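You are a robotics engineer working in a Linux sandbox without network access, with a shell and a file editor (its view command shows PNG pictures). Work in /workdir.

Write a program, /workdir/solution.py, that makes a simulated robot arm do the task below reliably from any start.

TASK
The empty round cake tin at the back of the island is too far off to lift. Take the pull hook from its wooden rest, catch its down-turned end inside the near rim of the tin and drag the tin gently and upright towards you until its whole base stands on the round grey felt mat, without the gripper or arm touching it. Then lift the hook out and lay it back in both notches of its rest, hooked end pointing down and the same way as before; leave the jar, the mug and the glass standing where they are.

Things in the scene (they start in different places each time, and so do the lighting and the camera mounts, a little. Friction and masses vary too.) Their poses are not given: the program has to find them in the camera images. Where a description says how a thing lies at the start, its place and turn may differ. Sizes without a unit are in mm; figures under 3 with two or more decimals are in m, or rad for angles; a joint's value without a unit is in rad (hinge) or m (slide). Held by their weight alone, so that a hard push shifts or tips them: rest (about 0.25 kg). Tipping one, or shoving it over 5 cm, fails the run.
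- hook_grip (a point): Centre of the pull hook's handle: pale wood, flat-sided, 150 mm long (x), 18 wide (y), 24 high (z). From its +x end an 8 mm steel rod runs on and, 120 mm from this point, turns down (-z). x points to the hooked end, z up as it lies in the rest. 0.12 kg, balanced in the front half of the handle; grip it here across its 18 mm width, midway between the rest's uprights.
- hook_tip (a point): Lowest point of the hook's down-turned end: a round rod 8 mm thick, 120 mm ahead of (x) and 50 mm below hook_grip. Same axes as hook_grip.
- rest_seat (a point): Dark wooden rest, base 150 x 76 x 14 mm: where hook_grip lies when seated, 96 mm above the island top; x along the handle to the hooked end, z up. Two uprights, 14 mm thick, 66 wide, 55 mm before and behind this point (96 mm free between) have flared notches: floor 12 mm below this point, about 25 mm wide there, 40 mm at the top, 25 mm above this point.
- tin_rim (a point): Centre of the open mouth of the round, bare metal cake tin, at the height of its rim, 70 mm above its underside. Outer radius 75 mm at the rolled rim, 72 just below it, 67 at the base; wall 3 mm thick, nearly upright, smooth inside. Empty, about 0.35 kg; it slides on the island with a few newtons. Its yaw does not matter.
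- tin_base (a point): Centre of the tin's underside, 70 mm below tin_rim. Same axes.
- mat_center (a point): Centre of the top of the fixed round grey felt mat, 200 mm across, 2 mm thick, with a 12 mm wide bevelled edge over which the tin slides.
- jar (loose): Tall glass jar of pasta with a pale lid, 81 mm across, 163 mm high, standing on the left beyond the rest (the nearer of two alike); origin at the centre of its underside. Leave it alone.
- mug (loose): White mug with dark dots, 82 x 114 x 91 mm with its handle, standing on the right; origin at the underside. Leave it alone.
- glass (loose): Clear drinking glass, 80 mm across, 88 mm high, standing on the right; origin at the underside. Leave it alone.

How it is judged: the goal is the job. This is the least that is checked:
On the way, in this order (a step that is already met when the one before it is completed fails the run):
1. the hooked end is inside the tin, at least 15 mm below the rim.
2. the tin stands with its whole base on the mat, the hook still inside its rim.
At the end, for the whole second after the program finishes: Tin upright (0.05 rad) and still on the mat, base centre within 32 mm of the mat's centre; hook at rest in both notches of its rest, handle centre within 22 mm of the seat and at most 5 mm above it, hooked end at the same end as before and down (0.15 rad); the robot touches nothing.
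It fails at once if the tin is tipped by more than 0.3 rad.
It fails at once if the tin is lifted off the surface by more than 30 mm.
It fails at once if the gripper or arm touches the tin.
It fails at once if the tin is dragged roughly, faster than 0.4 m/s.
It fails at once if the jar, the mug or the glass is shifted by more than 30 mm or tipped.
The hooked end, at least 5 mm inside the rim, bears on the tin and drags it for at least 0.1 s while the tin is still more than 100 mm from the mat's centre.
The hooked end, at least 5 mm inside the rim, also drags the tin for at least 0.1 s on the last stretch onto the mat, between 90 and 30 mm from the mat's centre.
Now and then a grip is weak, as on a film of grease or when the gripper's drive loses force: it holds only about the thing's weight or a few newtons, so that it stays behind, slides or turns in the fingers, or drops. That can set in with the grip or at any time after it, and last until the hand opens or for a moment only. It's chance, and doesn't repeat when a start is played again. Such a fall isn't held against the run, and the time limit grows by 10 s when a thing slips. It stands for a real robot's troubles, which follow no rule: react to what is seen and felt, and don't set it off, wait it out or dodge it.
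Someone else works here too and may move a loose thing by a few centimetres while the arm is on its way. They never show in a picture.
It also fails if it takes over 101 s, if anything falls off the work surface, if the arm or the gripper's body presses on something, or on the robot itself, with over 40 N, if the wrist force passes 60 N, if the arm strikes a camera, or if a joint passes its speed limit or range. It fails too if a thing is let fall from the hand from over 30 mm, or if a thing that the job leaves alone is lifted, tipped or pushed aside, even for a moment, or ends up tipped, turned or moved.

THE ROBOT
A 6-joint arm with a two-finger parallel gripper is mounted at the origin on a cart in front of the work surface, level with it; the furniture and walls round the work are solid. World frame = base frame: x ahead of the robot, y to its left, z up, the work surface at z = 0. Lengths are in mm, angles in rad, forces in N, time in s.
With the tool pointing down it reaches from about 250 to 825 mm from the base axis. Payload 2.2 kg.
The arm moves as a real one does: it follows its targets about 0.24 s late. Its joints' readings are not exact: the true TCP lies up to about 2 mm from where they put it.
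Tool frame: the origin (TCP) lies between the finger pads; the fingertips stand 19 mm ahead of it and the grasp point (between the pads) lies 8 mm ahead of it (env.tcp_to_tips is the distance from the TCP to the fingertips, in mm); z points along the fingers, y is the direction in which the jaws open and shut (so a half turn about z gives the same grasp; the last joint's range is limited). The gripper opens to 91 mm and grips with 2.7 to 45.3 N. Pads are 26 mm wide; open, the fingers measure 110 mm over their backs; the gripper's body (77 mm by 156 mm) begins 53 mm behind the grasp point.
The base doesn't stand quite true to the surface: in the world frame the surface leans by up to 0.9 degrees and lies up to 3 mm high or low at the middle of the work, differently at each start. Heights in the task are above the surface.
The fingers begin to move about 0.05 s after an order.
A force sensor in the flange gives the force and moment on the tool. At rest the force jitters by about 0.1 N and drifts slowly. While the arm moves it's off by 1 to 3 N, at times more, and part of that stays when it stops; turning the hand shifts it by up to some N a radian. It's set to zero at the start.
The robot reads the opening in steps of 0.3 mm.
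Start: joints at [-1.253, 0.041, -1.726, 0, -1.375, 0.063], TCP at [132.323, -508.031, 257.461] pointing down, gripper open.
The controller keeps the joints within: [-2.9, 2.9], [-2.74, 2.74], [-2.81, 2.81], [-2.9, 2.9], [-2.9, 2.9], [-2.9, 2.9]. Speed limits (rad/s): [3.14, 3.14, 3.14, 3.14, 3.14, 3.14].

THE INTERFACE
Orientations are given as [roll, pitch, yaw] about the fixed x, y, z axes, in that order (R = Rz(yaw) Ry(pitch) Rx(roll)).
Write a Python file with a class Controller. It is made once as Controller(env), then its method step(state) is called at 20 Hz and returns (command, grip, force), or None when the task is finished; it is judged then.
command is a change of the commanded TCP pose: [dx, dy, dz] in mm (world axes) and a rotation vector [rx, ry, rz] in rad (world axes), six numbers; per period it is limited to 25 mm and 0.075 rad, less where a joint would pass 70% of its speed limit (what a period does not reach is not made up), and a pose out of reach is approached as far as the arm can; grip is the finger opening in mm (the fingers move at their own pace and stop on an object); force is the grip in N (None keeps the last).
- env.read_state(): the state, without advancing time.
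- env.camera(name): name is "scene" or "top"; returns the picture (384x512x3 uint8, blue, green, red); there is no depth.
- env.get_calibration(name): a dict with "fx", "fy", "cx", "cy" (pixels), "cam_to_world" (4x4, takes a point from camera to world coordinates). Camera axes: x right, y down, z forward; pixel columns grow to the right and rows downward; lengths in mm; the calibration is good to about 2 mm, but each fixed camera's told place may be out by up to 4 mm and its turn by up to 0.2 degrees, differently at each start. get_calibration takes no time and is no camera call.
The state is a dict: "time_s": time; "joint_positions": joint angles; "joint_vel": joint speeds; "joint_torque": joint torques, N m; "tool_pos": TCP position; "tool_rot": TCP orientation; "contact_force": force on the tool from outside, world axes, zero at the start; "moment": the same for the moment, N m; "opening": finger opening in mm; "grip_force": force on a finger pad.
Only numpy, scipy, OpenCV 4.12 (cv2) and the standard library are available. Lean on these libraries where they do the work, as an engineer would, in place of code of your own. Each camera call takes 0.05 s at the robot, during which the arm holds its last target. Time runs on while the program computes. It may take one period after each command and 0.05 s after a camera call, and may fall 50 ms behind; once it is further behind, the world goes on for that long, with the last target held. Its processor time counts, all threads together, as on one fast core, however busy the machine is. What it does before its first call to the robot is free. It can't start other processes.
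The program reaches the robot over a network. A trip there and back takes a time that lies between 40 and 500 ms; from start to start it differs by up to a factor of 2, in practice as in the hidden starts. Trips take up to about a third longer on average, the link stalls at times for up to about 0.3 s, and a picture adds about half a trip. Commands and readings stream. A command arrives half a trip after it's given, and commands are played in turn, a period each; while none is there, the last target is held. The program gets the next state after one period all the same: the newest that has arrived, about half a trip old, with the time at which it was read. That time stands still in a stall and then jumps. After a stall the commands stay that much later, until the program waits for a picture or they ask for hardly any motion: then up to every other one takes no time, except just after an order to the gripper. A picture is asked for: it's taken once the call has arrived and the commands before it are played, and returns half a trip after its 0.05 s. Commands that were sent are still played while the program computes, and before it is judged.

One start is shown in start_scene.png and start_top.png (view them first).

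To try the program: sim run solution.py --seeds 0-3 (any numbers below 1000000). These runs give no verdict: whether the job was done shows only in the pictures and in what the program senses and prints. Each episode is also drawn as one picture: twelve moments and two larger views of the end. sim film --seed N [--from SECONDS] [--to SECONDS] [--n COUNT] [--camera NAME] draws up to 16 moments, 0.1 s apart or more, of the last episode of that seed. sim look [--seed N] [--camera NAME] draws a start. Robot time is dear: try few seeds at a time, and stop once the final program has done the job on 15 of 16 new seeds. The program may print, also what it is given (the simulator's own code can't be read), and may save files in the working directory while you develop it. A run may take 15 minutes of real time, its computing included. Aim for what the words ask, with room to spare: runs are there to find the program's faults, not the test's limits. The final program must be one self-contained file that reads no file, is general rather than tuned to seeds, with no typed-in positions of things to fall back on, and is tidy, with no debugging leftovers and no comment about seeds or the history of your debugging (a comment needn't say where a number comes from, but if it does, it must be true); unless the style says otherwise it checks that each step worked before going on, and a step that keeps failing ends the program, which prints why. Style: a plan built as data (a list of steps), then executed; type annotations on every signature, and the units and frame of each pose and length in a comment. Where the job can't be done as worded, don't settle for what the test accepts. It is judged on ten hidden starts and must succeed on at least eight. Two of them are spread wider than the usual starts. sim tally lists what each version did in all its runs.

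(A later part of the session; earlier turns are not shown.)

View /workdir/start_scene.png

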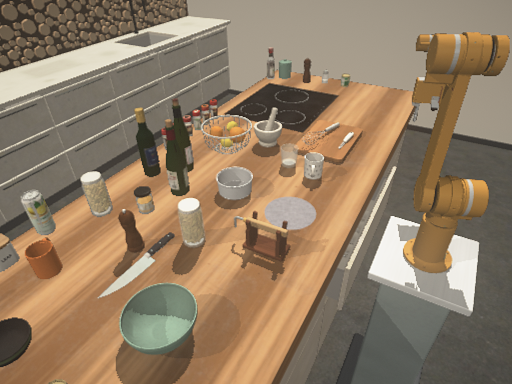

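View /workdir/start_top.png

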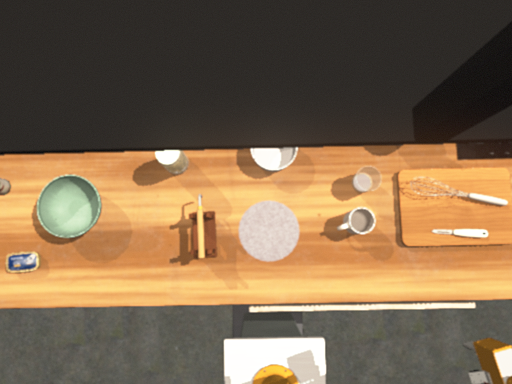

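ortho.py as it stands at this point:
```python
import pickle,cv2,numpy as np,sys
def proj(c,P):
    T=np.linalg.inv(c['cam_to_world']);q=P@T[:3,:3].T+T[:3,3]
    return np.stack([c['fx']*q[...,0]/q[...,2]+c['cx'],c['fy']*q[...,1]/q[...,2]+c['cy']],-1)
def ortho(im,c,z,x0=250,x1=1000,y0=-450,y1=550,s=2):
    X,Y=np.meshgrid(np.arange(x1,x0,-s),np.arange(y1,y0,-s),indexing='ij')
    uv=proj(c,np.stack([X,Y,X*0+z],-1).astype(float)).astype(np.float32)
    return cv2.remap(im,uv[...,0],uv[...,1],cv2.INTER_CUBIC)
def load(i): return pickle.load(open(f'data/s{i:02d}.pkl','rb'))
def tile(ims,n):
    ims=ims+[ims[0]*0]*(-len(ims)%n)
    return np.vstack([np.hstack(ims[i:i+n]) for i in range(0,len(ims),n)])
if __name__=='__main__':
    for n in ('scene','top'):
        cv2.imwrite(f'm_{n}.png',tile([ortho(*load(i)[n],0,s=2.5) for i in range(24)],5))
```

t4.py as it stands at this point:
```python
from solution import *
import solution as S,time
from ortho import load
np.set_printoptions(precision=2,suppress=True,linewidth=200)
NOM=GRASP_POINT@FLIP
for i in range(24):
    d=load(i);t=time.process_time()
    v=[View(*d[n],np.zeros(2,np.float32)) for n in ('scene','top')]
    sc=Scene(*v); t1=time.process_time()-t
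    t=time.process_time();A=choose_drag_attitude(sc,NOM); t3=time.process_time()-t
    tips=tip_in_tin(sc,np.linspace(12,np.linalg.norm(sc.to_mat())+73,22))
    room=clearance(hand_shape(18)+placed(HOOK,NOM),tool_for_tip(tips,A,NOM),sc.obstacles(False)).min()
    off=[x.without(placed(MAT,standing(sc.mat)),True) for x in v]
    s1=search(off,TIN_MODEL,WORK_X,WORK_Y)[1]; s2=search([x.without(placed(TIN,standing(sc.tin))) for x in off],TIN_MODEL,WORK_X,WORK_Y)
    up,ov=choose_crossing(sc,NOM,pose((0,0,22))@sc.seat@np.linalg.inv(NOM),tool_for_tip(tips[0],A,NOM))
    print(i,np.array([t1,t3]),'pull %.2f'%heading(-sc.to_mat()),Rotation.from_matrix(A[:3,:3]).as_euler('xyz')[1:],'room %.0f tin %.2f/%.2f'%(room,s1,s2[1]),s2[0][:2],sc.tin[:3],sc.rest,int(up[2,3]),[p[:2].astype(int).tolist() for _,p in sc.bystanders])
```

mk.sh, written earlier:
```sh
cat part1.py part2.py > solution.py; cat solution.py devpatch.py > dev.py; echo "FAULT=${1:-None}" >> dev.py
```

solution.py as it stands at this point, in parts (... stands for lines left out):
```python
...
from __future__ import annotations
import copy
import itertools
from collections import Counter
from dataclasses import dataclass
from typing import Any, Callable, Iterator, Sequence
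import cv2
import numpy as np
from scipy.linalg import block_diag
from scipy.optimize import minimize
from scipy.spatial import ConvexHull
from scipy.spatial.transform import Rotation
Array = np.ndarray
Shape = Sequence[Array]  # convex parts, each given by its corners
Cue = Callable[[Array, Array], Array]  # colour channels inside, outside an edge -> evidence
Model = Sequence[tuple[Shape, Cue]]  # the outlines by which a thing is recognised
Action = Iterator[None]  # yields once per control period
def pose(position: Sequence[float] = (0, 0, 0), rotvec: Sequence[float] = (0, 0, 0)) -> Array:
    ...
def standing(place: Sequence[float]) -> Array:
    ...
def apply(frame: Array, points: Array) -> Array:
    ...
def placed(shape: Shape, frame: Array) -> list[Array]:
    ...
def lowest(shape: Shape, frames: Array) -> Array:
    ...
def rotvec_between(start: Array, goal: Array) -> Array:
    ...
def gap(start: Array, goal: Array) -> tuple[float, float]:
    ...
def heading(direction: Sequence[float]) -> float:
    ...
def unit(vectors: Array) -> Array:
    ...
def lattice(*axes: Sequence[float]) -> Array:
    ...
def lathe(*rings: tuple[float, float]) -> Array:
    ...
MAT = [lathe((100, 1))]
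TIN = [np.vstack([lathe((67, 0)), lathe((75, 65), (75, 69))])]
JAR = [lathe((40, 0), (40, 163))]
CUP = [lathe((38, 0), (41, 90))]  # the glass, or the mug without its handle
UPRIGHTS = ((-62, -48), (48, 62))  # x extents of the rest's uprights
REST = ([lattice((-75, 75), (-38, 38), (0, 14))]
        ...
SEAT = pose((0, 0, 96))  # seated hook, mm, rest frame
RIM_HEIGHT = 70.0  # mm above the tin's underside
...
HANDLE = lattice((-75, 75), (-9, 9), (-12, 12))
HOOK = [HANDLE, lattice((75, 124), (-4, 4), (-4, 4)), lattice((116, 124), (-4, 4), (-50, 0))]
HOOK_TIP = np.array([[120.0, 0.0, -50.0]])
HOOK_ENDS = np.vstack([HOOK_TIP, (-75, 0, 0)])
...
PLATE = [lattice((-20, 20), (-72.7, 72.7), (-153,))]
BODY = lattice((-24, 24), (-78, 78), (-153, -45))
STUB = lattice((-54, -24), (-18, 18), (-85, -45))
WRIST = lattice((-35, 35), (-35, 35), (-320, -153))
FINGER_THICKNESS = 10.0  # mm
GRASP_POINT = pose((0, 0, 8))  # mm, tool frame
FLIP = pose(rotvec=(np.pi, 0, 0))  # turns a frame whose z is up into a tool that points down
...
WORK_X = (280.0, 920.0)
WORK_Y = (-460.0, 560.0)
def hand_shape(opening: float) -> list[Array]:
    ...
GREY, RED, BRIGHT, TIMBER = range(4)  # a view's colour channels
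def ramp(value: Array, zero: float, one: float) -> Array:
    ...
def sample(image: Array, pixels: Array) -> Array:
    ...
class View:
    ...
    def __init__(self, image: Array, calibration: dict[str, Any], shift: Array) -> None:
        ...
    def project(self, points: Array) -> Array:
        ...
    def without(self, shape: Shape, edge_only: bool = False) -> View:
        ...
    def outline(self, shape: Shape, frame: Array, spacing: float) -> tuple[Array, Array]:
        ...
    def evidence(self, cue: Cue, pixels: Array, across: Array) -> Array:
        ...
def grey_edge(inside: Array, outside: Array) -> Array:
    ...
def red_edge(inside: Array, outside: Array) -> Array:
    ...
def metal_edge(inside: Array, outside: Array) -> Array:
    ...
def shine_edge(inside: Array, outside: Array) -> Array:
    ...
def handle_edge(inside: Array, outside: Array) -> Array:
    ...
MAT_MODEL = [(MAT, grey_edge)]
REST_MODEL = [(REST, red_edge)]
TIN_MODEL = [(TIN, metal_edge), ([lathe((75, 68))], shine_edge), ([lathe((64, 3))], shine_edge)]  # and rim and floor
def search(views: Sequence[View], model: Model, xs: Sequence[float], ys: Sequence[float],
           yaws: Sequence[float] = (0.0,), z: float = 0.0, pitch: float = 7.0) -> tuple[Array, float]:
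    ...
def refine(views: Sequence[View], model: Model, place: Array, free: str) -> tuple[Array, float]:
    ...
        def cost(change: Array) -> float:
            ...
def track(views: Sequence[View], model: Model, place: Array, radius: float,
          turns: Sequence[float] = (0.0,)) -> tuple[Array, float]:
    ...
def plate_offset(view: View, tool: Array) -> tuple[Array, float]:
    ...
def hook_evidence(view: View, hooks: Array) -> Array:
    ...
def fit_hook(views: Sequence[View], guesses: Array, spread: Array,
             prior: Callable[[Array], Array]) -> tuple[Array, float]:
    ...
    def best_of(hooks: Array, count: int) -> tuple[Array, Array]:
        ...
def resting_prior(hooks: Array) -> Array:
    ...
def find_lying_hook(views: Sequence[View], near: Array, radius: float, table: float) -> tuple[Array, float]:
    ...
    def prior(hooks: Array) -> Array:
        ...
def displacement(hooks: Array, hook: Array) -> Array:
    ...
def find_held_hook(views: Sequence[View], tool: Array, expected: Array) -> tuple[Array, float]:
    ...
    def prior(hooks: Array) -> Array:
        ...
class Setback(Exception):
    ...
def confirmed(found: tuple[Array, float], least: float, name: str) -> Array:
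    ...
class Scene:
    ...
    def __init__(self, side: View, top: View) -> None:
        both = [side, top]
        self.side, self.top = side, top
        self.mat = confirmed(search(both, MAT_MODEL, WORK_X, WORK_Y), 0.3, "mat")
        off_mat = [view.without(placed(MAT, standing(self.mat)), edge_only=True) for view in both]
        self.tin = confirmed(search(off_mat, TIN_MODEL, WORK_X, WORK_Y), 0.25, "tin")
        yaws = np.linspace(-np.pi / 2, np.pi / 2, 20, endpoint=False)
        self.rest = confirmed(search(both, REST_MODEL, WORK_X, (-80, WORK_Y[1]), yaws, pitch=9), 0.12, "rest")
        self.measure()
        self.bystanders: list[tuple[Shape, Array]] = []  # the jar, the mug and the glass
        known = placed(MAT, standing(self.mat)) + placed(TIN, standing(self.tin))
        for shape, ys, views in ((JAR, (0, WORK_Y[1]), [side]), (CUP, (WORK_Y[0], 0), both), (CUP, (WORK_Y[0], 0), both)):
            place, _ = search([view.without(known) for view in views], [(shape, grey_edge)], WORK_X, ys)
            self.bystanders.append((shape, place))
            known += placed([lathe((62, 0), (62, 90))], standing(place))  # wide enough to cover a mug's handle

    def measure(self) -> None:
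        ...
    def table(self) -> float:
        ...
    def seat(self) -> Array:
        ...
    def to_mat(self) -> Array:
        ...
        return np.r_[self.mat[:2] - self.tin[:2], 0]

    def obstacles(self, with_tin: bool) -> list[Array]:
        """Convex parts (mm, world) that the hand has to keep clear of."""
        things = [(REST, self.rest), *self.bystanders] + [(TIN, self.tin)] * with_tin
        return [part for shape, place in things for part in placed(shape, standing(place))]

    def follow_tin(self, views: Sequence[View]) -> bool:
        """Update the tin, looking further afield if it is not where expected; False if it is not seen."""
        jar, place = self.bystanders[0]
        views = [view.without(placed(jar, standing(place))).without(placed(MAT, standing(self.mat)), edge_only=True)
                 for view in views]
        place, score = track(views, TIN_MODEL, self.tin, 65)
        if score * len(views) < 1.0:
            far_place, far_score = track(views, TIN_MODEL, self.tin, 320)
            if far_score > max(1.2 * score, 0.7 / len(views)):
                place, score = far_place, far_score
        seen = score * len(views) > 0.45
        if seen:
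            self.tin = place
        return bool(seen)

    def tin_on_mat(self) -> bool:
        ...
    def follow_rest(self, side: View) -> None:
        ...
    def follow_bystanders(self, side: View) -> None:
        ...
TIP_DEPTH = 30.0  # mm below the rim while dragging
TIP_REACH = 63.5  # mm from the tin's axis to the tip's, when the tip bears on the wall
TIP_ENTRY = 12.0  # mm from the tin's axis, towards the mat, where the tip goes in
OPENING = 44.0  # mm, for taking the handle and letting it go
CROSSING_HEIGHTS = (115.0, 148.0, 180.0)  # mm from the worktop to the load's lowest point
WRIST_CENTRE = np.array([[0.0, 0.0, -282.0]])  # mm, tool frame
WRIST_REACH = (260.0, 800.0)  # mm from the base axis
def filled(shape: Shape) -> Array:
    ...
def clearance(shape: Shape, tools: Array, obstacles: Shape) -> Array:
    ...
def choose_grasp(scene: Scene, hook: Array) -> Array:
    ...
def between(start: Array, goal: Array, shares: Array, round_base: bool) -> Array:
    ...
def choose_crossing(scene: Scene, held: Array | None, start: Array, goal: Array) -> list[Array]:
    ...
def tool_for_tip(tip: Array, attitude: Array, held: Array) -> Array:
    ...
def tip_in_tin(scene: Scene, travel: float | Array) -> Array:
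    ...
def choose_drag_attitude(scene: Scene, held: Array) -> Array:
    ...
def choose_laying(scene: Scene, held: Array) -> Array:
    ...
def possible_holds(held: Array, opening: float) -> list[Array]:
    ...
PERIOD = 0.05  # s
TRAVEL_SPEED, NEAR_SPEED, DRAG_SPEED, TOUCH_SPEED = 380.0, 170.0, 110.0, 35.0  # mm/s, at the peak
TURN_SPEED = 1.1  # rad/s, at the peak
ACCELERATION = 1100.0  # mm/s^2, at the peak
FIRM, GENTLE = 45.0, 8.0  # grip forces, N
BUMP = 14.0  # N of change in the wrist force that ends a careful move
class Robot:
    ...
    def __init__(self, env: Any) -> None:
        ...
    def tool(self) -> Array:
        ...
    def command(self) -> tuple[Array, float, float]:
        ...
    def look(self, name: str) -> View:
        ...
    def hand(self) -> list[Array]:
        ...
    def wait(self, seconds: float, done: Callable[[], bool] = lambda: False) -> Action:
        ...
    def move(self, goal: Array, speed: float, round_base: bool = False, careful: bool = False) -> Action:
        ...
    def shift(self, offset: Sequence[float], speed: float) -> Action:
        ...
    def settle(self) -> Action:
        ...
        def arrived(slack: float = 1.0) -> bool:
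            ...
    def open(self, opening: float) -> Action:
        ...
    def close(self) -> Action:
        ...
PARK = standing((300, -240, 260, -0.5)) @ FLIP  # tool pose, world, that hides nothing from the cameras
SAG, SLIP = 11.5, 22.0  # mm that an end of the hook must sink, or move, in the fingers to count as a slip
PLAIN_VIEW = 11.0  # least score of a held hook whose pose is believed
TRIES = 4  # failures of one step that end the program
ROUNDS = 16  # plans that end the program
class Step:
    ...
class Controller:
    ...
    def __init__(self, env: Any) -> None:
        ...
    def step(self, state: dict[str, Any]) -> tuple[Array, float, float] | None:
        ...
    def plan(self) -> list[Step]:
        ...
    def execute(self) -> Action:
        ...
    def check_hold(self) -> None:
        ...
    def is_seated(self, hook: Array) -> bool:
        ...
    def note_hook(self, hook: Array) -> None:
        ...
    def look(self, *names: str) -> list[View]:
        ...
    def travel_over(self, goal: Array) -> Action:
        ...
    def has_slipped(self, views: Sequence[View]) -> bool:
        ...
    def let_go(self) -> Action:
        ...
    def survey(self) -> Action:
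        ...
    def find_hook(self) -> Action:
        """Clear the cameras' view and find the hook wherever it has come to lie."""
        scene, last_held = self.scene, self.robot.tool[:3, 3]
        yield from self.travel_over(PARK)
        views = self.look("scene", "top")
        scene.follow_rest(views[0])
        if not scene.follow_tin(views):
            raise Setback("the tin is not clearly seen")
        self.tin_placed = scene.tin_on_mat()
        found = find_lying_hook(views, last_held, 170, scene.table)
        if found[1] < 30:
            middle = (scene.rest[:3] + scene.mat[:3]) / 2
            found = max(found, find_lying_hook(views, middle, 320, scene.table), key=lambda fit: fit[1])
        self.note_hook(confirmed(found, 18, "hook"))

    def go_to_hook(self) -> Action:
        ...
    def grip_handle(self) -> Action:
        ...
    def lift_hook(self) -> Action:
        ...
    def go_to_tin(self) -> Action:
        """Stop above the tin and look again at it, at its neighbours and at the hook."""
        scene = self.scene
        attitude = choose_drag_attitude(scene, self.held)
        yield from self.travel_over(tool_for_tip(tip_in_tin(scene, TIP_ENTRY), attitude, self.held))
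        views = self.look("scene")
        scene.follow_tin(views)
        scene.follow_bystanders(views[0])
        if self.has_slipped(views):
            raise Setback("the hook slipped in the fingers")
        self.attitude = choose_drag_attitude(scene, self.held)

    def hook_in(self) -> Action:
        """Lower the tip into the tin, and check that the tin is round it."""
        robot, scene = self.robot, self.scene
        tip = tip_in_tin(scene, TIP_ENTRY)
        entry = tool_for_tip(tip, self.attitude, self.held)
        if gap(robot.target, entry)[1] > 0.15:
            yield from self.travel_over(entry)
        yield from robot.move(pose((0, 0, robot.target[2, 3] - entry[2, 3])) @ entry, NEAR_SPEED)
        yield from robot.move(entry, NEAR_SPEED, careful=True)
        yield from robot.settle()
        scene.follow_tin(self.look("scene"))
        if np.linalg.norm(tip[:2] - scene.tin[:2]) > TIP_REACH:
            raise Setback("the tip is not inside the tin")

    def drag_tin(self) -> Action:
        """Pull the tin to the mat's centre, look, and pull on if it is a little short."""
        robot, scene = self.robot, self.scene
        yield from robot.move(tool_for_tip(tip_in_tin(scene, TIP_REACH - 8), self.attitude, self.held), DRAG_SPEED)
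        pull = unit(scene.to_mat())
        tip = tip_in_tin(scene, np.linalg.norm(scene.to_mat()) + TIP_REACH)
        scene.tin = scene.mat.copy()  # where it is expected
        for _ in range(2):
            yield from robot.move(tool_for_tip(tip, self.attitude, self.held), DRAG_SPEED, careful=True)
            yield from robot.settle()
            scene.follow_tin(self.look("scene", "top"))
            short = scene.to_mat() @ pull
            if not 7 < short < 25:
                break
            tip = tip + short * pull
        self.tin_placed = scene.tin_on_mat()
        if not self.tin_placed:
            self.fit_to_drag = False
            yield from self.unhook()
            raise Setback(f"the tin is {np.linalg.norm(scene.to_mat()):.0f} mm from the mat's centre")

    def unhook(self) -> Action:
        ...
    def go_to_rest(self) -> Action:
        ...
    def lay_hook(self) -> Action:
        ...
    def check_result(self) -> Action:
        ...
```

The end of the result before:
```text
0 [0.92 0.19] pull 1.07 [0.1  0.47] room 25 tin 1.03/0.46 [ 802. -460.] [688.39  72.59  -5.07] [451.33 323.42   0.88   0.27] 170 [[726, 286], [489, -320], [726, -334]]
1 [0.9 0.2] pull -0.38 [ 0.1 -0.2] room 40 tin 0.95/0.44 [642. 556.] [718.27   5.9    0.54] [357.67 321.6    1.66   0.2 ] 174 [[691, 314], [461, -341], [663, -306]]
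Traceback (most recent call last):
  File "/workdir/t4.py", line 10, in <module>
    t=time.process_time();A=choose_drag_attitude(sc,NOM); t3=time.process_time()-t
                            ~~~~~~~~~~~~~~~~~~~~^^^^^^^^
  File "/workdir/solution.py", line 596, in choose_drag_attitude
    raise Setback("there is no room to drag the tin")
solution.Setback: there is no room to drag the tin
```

```bash
cd /workdir; wc -l solution.py; cat > t6.py <<'E'
from solution import *
from ortho import load
np.set_printoptions(precision=2,suppress=True,linewidth=200)
for i in range(24):
    d=load(i)
    v=[View(*d[n],np.zeros(2,np.float32)) for n in ('scene','top')]
    sc=Scene(*v)
    off=[x.without(placed(MAT,standing(sc.mat)),True) for x in v]
    o=[]
    for vs in (off,off[:1]):
        p,s1=search(vs,TIN_MODEL,WORK_X,WORK_Y); s2=search([x.without(placed(TIN,standing(p))) for x in vs],TIN_MODEL,WORK_X,WORK_Y)
        o+=['%.2f/%.2f'%(s1,s2[1]),p[:2],s2[0][:2]]
    print(i,*o,sc.mat[:3],sc.rest,[p[:2].astype(int).tolist() for _,p in sc.bystanders])
E
OMP_NUM_THREADS=1 OPENBLAS_NUM_THREADS=1 python3 t6.py
```

```text
1020 solution.py
0 1.03/0.46 [691.  76.] [ 802. -460.] 1.36/0.92 [691.  76.] [ 802. -460.] [ 574.91 -134.27   -5.07] [451.33 323.42   0.88   0.27] [[726, 286], [489, -320], [726, -334]]
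1 0.95/0.44 [719.   0.] [642. 556.] 1.36/0.81 [719.   0.] [ 837. -460.] [503.52  91.69   0.54] [357.67 321.6    1.66   0.2 ] [[691, 314], [461, -341], [663, -306]]
2 0.80/0.71 [621. 549.] [788.  20.] 1.33/0.93 [788.  20.] [ 837. -453.] [ 614.58 -112.89  -12.85] [478.16 270.68  -5.89   0.05] [[691, 320], [447, -265], [712, -293]]
3 0.68/0.60 [621. 556.] [ 781. -126.] 1.21/0.83 [ 781. -126.] [642. 535.] [660.39  -3.63  -1.89] [382.45 350.45  -4.94  -0.09] [[719, 327], [482, -286], [698, -320]]
4 0.91/0.70 [594. 556.] [ 760. -119.] 1.38/0.93 [ 767. -119.] [607. 542.] [705.82  88.48   4.15] [514.59 259.21   4.61   0.32] [[719, 300], [468, -286], [705, -341]]
5 1.11/0.35 [712. -77.] [ 531. -334.] 1.35/0.54 [719. -77.] [ 816. -432.] [549.79  66.16   0.91] [446.52 257.23   3.75   0.14] [[774, 307], [545, -293], [733, -348]]
6 0.90/0.50 [754. 118.] [ 614. -286.] 1.44/0.68 [760. 111.] [ 851. -460.] [559.2   55.36   3.51] [455.38 326.17   3.9   -0.35] [[767, 314], [573, -279], [684, -320]]
7 0.65/0.45 [ 774. -146.] [ 482. -300.] 1.29/0.52 [ 774. -146.] [ 482. -300.] [695.61  78.41  -2.6 ] [542.3  253.3   -0.25  -0.15] [[726, 272], [510, -272], [705, -355]]
8 0.87/0.64 [795. -49.] [649. 549.] 1.41/0.87 [802. -56.] [649. 549.] [606.62 117.41   2.86] [428.71 181.34   3.31  -0.22] [[726, 300], [524, -286], [684, -341]]
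9 0.92/0.44 [726.  48.] [649. 556.] 1.15/0.73 [719.  62.] [ 830. -460.] [ 688.32 -147.81   -6.27] [436.74 245.93  -2.14  -0.  ] [[705, 286], [461, -251], [747, -300]]
10 0.93/0.54 [733. -77.] [607. 556.] 1.37/0.75 [733. -77.] [600. 542.] [534.77 -67.14   0.35] [443.28 217.37   2.05   0.27] [[781, 348], [447, -265], [698, -279]]
11 1.12/0.36 [ 670. -188.] [ 496. -355.] 1.23/0.55 [ 677. -195.] [ 760. -460.] [525.7  -52.3   -2.32] [540.38 269.46  -3.31  -0.09] [[733, 279], [510, -320], [670, -334]]
12 0.85/0.47 [ 740. -146.] [663. 556.] 1.31/0.79 [ 747. -153.] [663. 556.] [627.7   34.97   5.08] [375.67 248.96   2.83  -0.42] [[754, 293], [475, -293], [684, -293]]
13 0.84/0.43 [ 754. -230.] [621. 556.] 1.35/0.68 [ 754. -230.] [628. 556.] [655.05  27.45  -0.09] [450.58 227.03   3.65  -0.18] [[705, 314], [503, -320], [816, -369]]
14 0.87/0.34 [ 781. -146.] [ 531. -362.] 1.38/0.52 [ 788. -146.] [ 872. -460.] [693.24  25.23   2.03] [450.7  368.76  -2.06   0.2 ] [[754, 307], [545, -320], [698, -334]]
15 0.77/0.33 [781.  76.] [ 420. -286.] 1.19/0.59 [774.  83.] [ 816. -460.] [575.38 -79.27  -7.06] [555.42 205.57   0.23   0.21] [[698, 300], [454, -272], [712, -272]]
16 0.94/0.88 [628. 556.] [ 719. -153.] 1.18/0.87 [ 719. -146.] [649. 556.] [659.01   3.99  -4.6 ] [531.66 240.88  -6.18  -0.25] [[712, 307], [524, -306], [663, -369]]
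17 0.80/0.58 [ 754. -167.] [594. 556.] 1.36/0.80 [ 760. -174.] [587. 549.] [613.28  18.54   1.24] [391.79 420.     4.49  -0.19] [[747, 272], [427, -327], [670, -327]]
18 1.13/0.45 [719.   0.] [642. 556.] 1.42/0.64 [719.  -7.] [642. 556.] [500.19 -92.42  -0.88] [560.99 216.97   1.47  -0.17] [[760, 258], [510, -251], [747, -334]]
19 0.81/0.66 [795. -77.] [649. 556.] 1.39/0.81 [795. -77.] [649. 556.] [591.81 -34.98   1.19] [464.22 377.69   3.2    0.34] [[747, 272], [482, -216], [684, -355]]
20 1.03/0.65 [ 677. -126.] [642. 556.] 1.30/0.86 [ 684. -133.] [663. 521.] [501.65 -68.97   6.89] [370.61 377.3    7.94  -0.25] [[754, 320], [559, -286], [691, -369]]
21 0.65/0.40 [ 747. -181.] [594. 556.] 1.14/0.60 [ 754. -195.] [594. 556.] [562.27  -7.78   1.52] [445.22 323.47  -2.06   0.12] [[698, 341], [461, -327], [726, -355]]
22 0.66/0.40 [ 781. -133.] [ 454. -279.] 1.32/0.70 [ 781. -133.] [ 837. -460.] [617.65 -24.03  -7.78] [475.07 172.76  -5.96   0.11] [[719, 293], [475, -244], [642, -306]]
23 0.60/0.39 [774.  90.] [580. 549.] 0.99/0.55 [774.  90.] [573. 549.] [602.43  47.46  -1.65] [373.83 321.53  -2.08  -0.08] [[698, 272], [524, -251], [670, -258]]
```

```bash
cd /workdir; python3 - <<'E'
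def rep(a,b):
    global s
    assert s.count(a)>=1,a
    s=s.replace(a,b)
def between(a,b,new):
    global s
    i=s.index(a); j=s.index(b,i); s=s[:i]+new+s[j:]
s=open('part2.py').read()
between("        off_mat = [view","        yaws = np.linspace",'''        off_mat = side.without(placed(MAT, standing(self.mat)), edge_only=True)
        self.tin = confirmed(search([off_mat], [(TIN, grey_edge)], WORK_X, WORK_Y), 0.4, "tin")
''')
between("    def follow_tin","        seen = score",'''    def follow_tin(self, views: Sequence[View], expected: Array) -> bool:
        """Update the tin, seen near an expected place or else on its way to the mat; False if it is not seen."""
        others = [part for shape, place in self.bystanders for part in placed(shape, standing(place))]
        views = [view.without(others).without(placed(MAT, standing(self.mat)), edge_only=True) for view in views]
        place, score = track(views, TIN_MODEL, expected, 65)
        if score * len(views) < 1.0:
            far_place, far_score = track(views, TIN_MODEL, (self.tin + self.mat) / 2, np.abs(self.to_mat()).max() / 2 + 65)
            if far_score > max(1.2 * score, 0.7 / len(views)):
                place, score = far_place, far_score
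''')
rep("        scene.tin = scene.mat.copy()  # where it is expected\n","")
rep('''            scene.follow_tin(self.look("scene", "top"))
''','''            if not scene.follow_tin(self.look("scene", "top"), scene.mat):
                scene.tin = scene.mat.copy()  # hidden by the arm; it is looked at again from above the rest
''')
rep('scene.follow_tin(self.look("scene"))','scene.follow_tin(self.look("scene"), scene.tin)')
rep('scene.follow_tin(views)','scene.follow_tin(views, scene.tin)')
open('part2.py','w').write(s)
E
sh mk.sh; sed -i 's/s1=search(off,TIN_MODEL.*/M=[(TIN,grey_edge)];off=off[:1];s1=search(off,M,WORK_X,WORK_Y)[1]; s2=search([x.without(placed(TIN,standing(sc.tin))) for x in off],M,WORK_X,WORK_Y)/' t4.py; OMP_NUM_THREADS=1 OPENBLAS_NUM_THREADS=1 python3 t4.py; wc -l part1.py part2.py; grep -n "^def \|^class \|    def " solution.py | awk -F'[ (]+' '{print $2,$3}' | sort | uniq -d
```

```text
0 [0.92 0.19] pull 1.07 [0.1  0.47] room 25 tin 1.00/0.42 [ 510. -313.] [688.36  72.53  -5.07] [451.33 323.42   0.88   0.27] 170 [[726, 286], [489, -320], [726, -334]]
1 [0.94 0.25] pull -0.38 [ 0.1 -0.2] room 40 tin 1.00/0.44 [ 489. -341.] [718.35   5.95   0.54] [357.67 321.6    1.66   0.2 ] 174 [[691, 314], [461, -341], [663, -306]]
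2 [0.95 0.21] pull 0.59 [0.1  0.11] room 38 tin 1.00/0.41 [614. 542.] [796.97   9.85 -12.85] [478.16 270.68  -5.89   0.05] 228 [[691, 320], [447, -265], [712, -293]]
3 [0.99 0.2 ] pull -0.79 [ 0.1 -0.2] room 40 tin 0.87/0.44 [ 510. -279.] [ 779.89 -125.04   -1.89] [382.45 350.45  -4.94  -0.09] 169 [[719, 327], [482, -286], [698, -320]]
4 [0.94 0.15] pull -1.31 [ 0.1  -0.08] room 31 tin 1.00/0.44 [ 503. -306.] [ 759.46 -110.65    4.15] [514.59 259.21   4.61   0.32] 242 [[719, 300], [468, -286], [705, -341]]
5 [0.94 0.22] pull -0.70 [ 0.1 -0.2] room 28 tin 1.00/0.40 [ 517. -306.] [714.07 -71.09   0.91] [446.52 257.23   3.75   0.14] 175 [[774, 307], [545, -293], [733, -348]]
6 [1.02 0.27] pull 0.32 [0.1  0.28] room 40 tin 1.00/0.45 [ 614. -279.] [755.15 120.7    3.51] [455.38 326.17   3.9   -0.35] 176 [[767, 314], [573, -279], [684, -320]]
7 [1.   0.18] pull -1.22 [ 0.1 -0.2] room 25 tin 0.93/0.40 [ 482. -293.] [ 776.83 -145.39   -2.6 ] [542.3  253.3   -0.25  -0.15] 236 [[726, 272], [510, -272], [705, -355]]
8 [0.95 0.21] pull -0.71 [ 0.1  -1.28] room 27 tin 0.98/0.41 [ 510. -320.] [795.34 -44.6    2.86] [428.71 181.34   3.31  -0.22] 176 [[726, 300], [524, -286], [684, -341]]
9 [0.93 0.15] pull 1.39 [0.1  0.91] room 40 tin 0.79/0.43 [ 434. -272.] [723.66  47.66  -6.27] [436.74 245.93  -2.14  -0.  ] 168 [[705, 286], [461, -251], [747, -300]]
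10 [0.88 0.23] pull -0.03 [ 0.1  -0.08] room 40 tin 1.00/0.43 [ 475. -272.] [731.37 -73.83   0.35] [443.28 217.37   2.05   0.27] 174 [[781, 348], [447, -265], [698, -279]]
11 [0.9 0.2] pull -0.75 [ 0.1 -0.2] room 40 tin 0.86/0.44 [ 482. -341.] [ 672.24 -189.53   -2.32] [540.38 269.46  -3.31  -0.09] 235 [[733, 279], [510, -320], [670, -334]]
12 [0.94 0.18] pull -1.01 [ 0.1 -0.2] room 40 tin 0.98/0.47 [ 510. -313.] [ 740.51 -143.9     5.08] [375.67 248.96   2.83  -0.42] 176 [[754, 293], [475, -293], [684, -293]]
13 [0.93 0.16] pull -1.21 [ 0.1 -0.2] room 30 tin 0.86/0.47 [ 531. -320.] [ 749.31 -221.13   -0.09] [450.58 227.03   3.65  -0.18] 174 [[705, 314], [503, -320], [816, -369]]
14 [0.91 0.16] pull -1.08 [ 0.1 -0.2] room 40 tin 0.90/0.39 [ 587. -327.] [ 779.4  -137.49    2.03] [450.7  368.76  -2.06   0.2 ] 172 [[754, 307], [545, -320], [698, -334]]
15 [0.87 0.21] pull 0.65 [0.1  0.53] room 35 tin 0.81/0.42 [ 482. -265.] [780.94  77.54  -7.06] [555.42 205.57   0.23   0.21] 234 [[698, 300], [454, -272], [712, -272]]
16 [0.88 0.16] pull -1.21 [ 0.1 -0.2] room 33 tin 0.80/0.44 [ 552. -300.] [ 717.41 -148.78   -4.6 ] [531.66 240.88  -6.18  -0.25] 167 [[712, 307], [524, -306], [663, -369]]
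17 [0.91 0.18] pull -0.93 [ 0.1 -0.2] room 40 tin 1.00/0.42 [ 461. -341.] [ 753.08 -169.85    1.24] [391.79 420.     4.49  -0.19] 175 [[747, 272], [427, -327], [670, -327]]
18 [0.88 0.23] pull 0.39 [0.1 0.4] room 40 tin 0.98/0.40 [ 538. -244.] [716.41  -2.35  -0.88] [560.99 216.97   1.47  -0.17] 173 [[760, 258], [510, -251], [747, -334]]
19 [0.9  0.22] pull -0.20 [ 0.1 -0.2] room 40 tin 1.00/0.41 [ 510. -223.] [788.45 -74.59   1.19] [464.22 377.69   3.2    0.34] 240 [[747, 272], [482, -216], [684, -355]]
20 [0.88 0.23] pull -0.29 [ 0.1 -0.2] room 40 tin 0.99/0.47 [ 594. -293.] [ 675.45 -120.76    6.89] [370.61 377.3    7.94  -0.25] 180 [[754, 320], [559, -286], [691, -369]]
21 [0.9  0.18] pull -0.75 [ 0.1 -0.2] room 40 tin 0.94/0.49 [ 489. -334.] [ 752.53 -185.79    1.52] [445.22 323.47  -2.06   0.12] 172 [[698, 341], [461, -327], [726, -355]]
22 [0.91 0.21] pull -0.60 [ 0.1 -0.2] room 32 tin 0.95/0.42 [ 447. -258.] [ 786.65 -139.01   -7.78] [475.07 172.76  -5.96   0.11] 166 [[719, 293], [475, -244], [642, -306]]
23 [0.89 0.23] pull 0.25 [0.1  0.28] room 40 tin 0.73/0.46 [ 503. -279.] [768.77  90.05  -1.65] [373.83 321.53  -2.08  -0.08] 236 [[698, 272], [524, -251], [670, -258]]
  399 part1.py
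  620 part2.py
 1019 total
def __init__
def look
def prior
```

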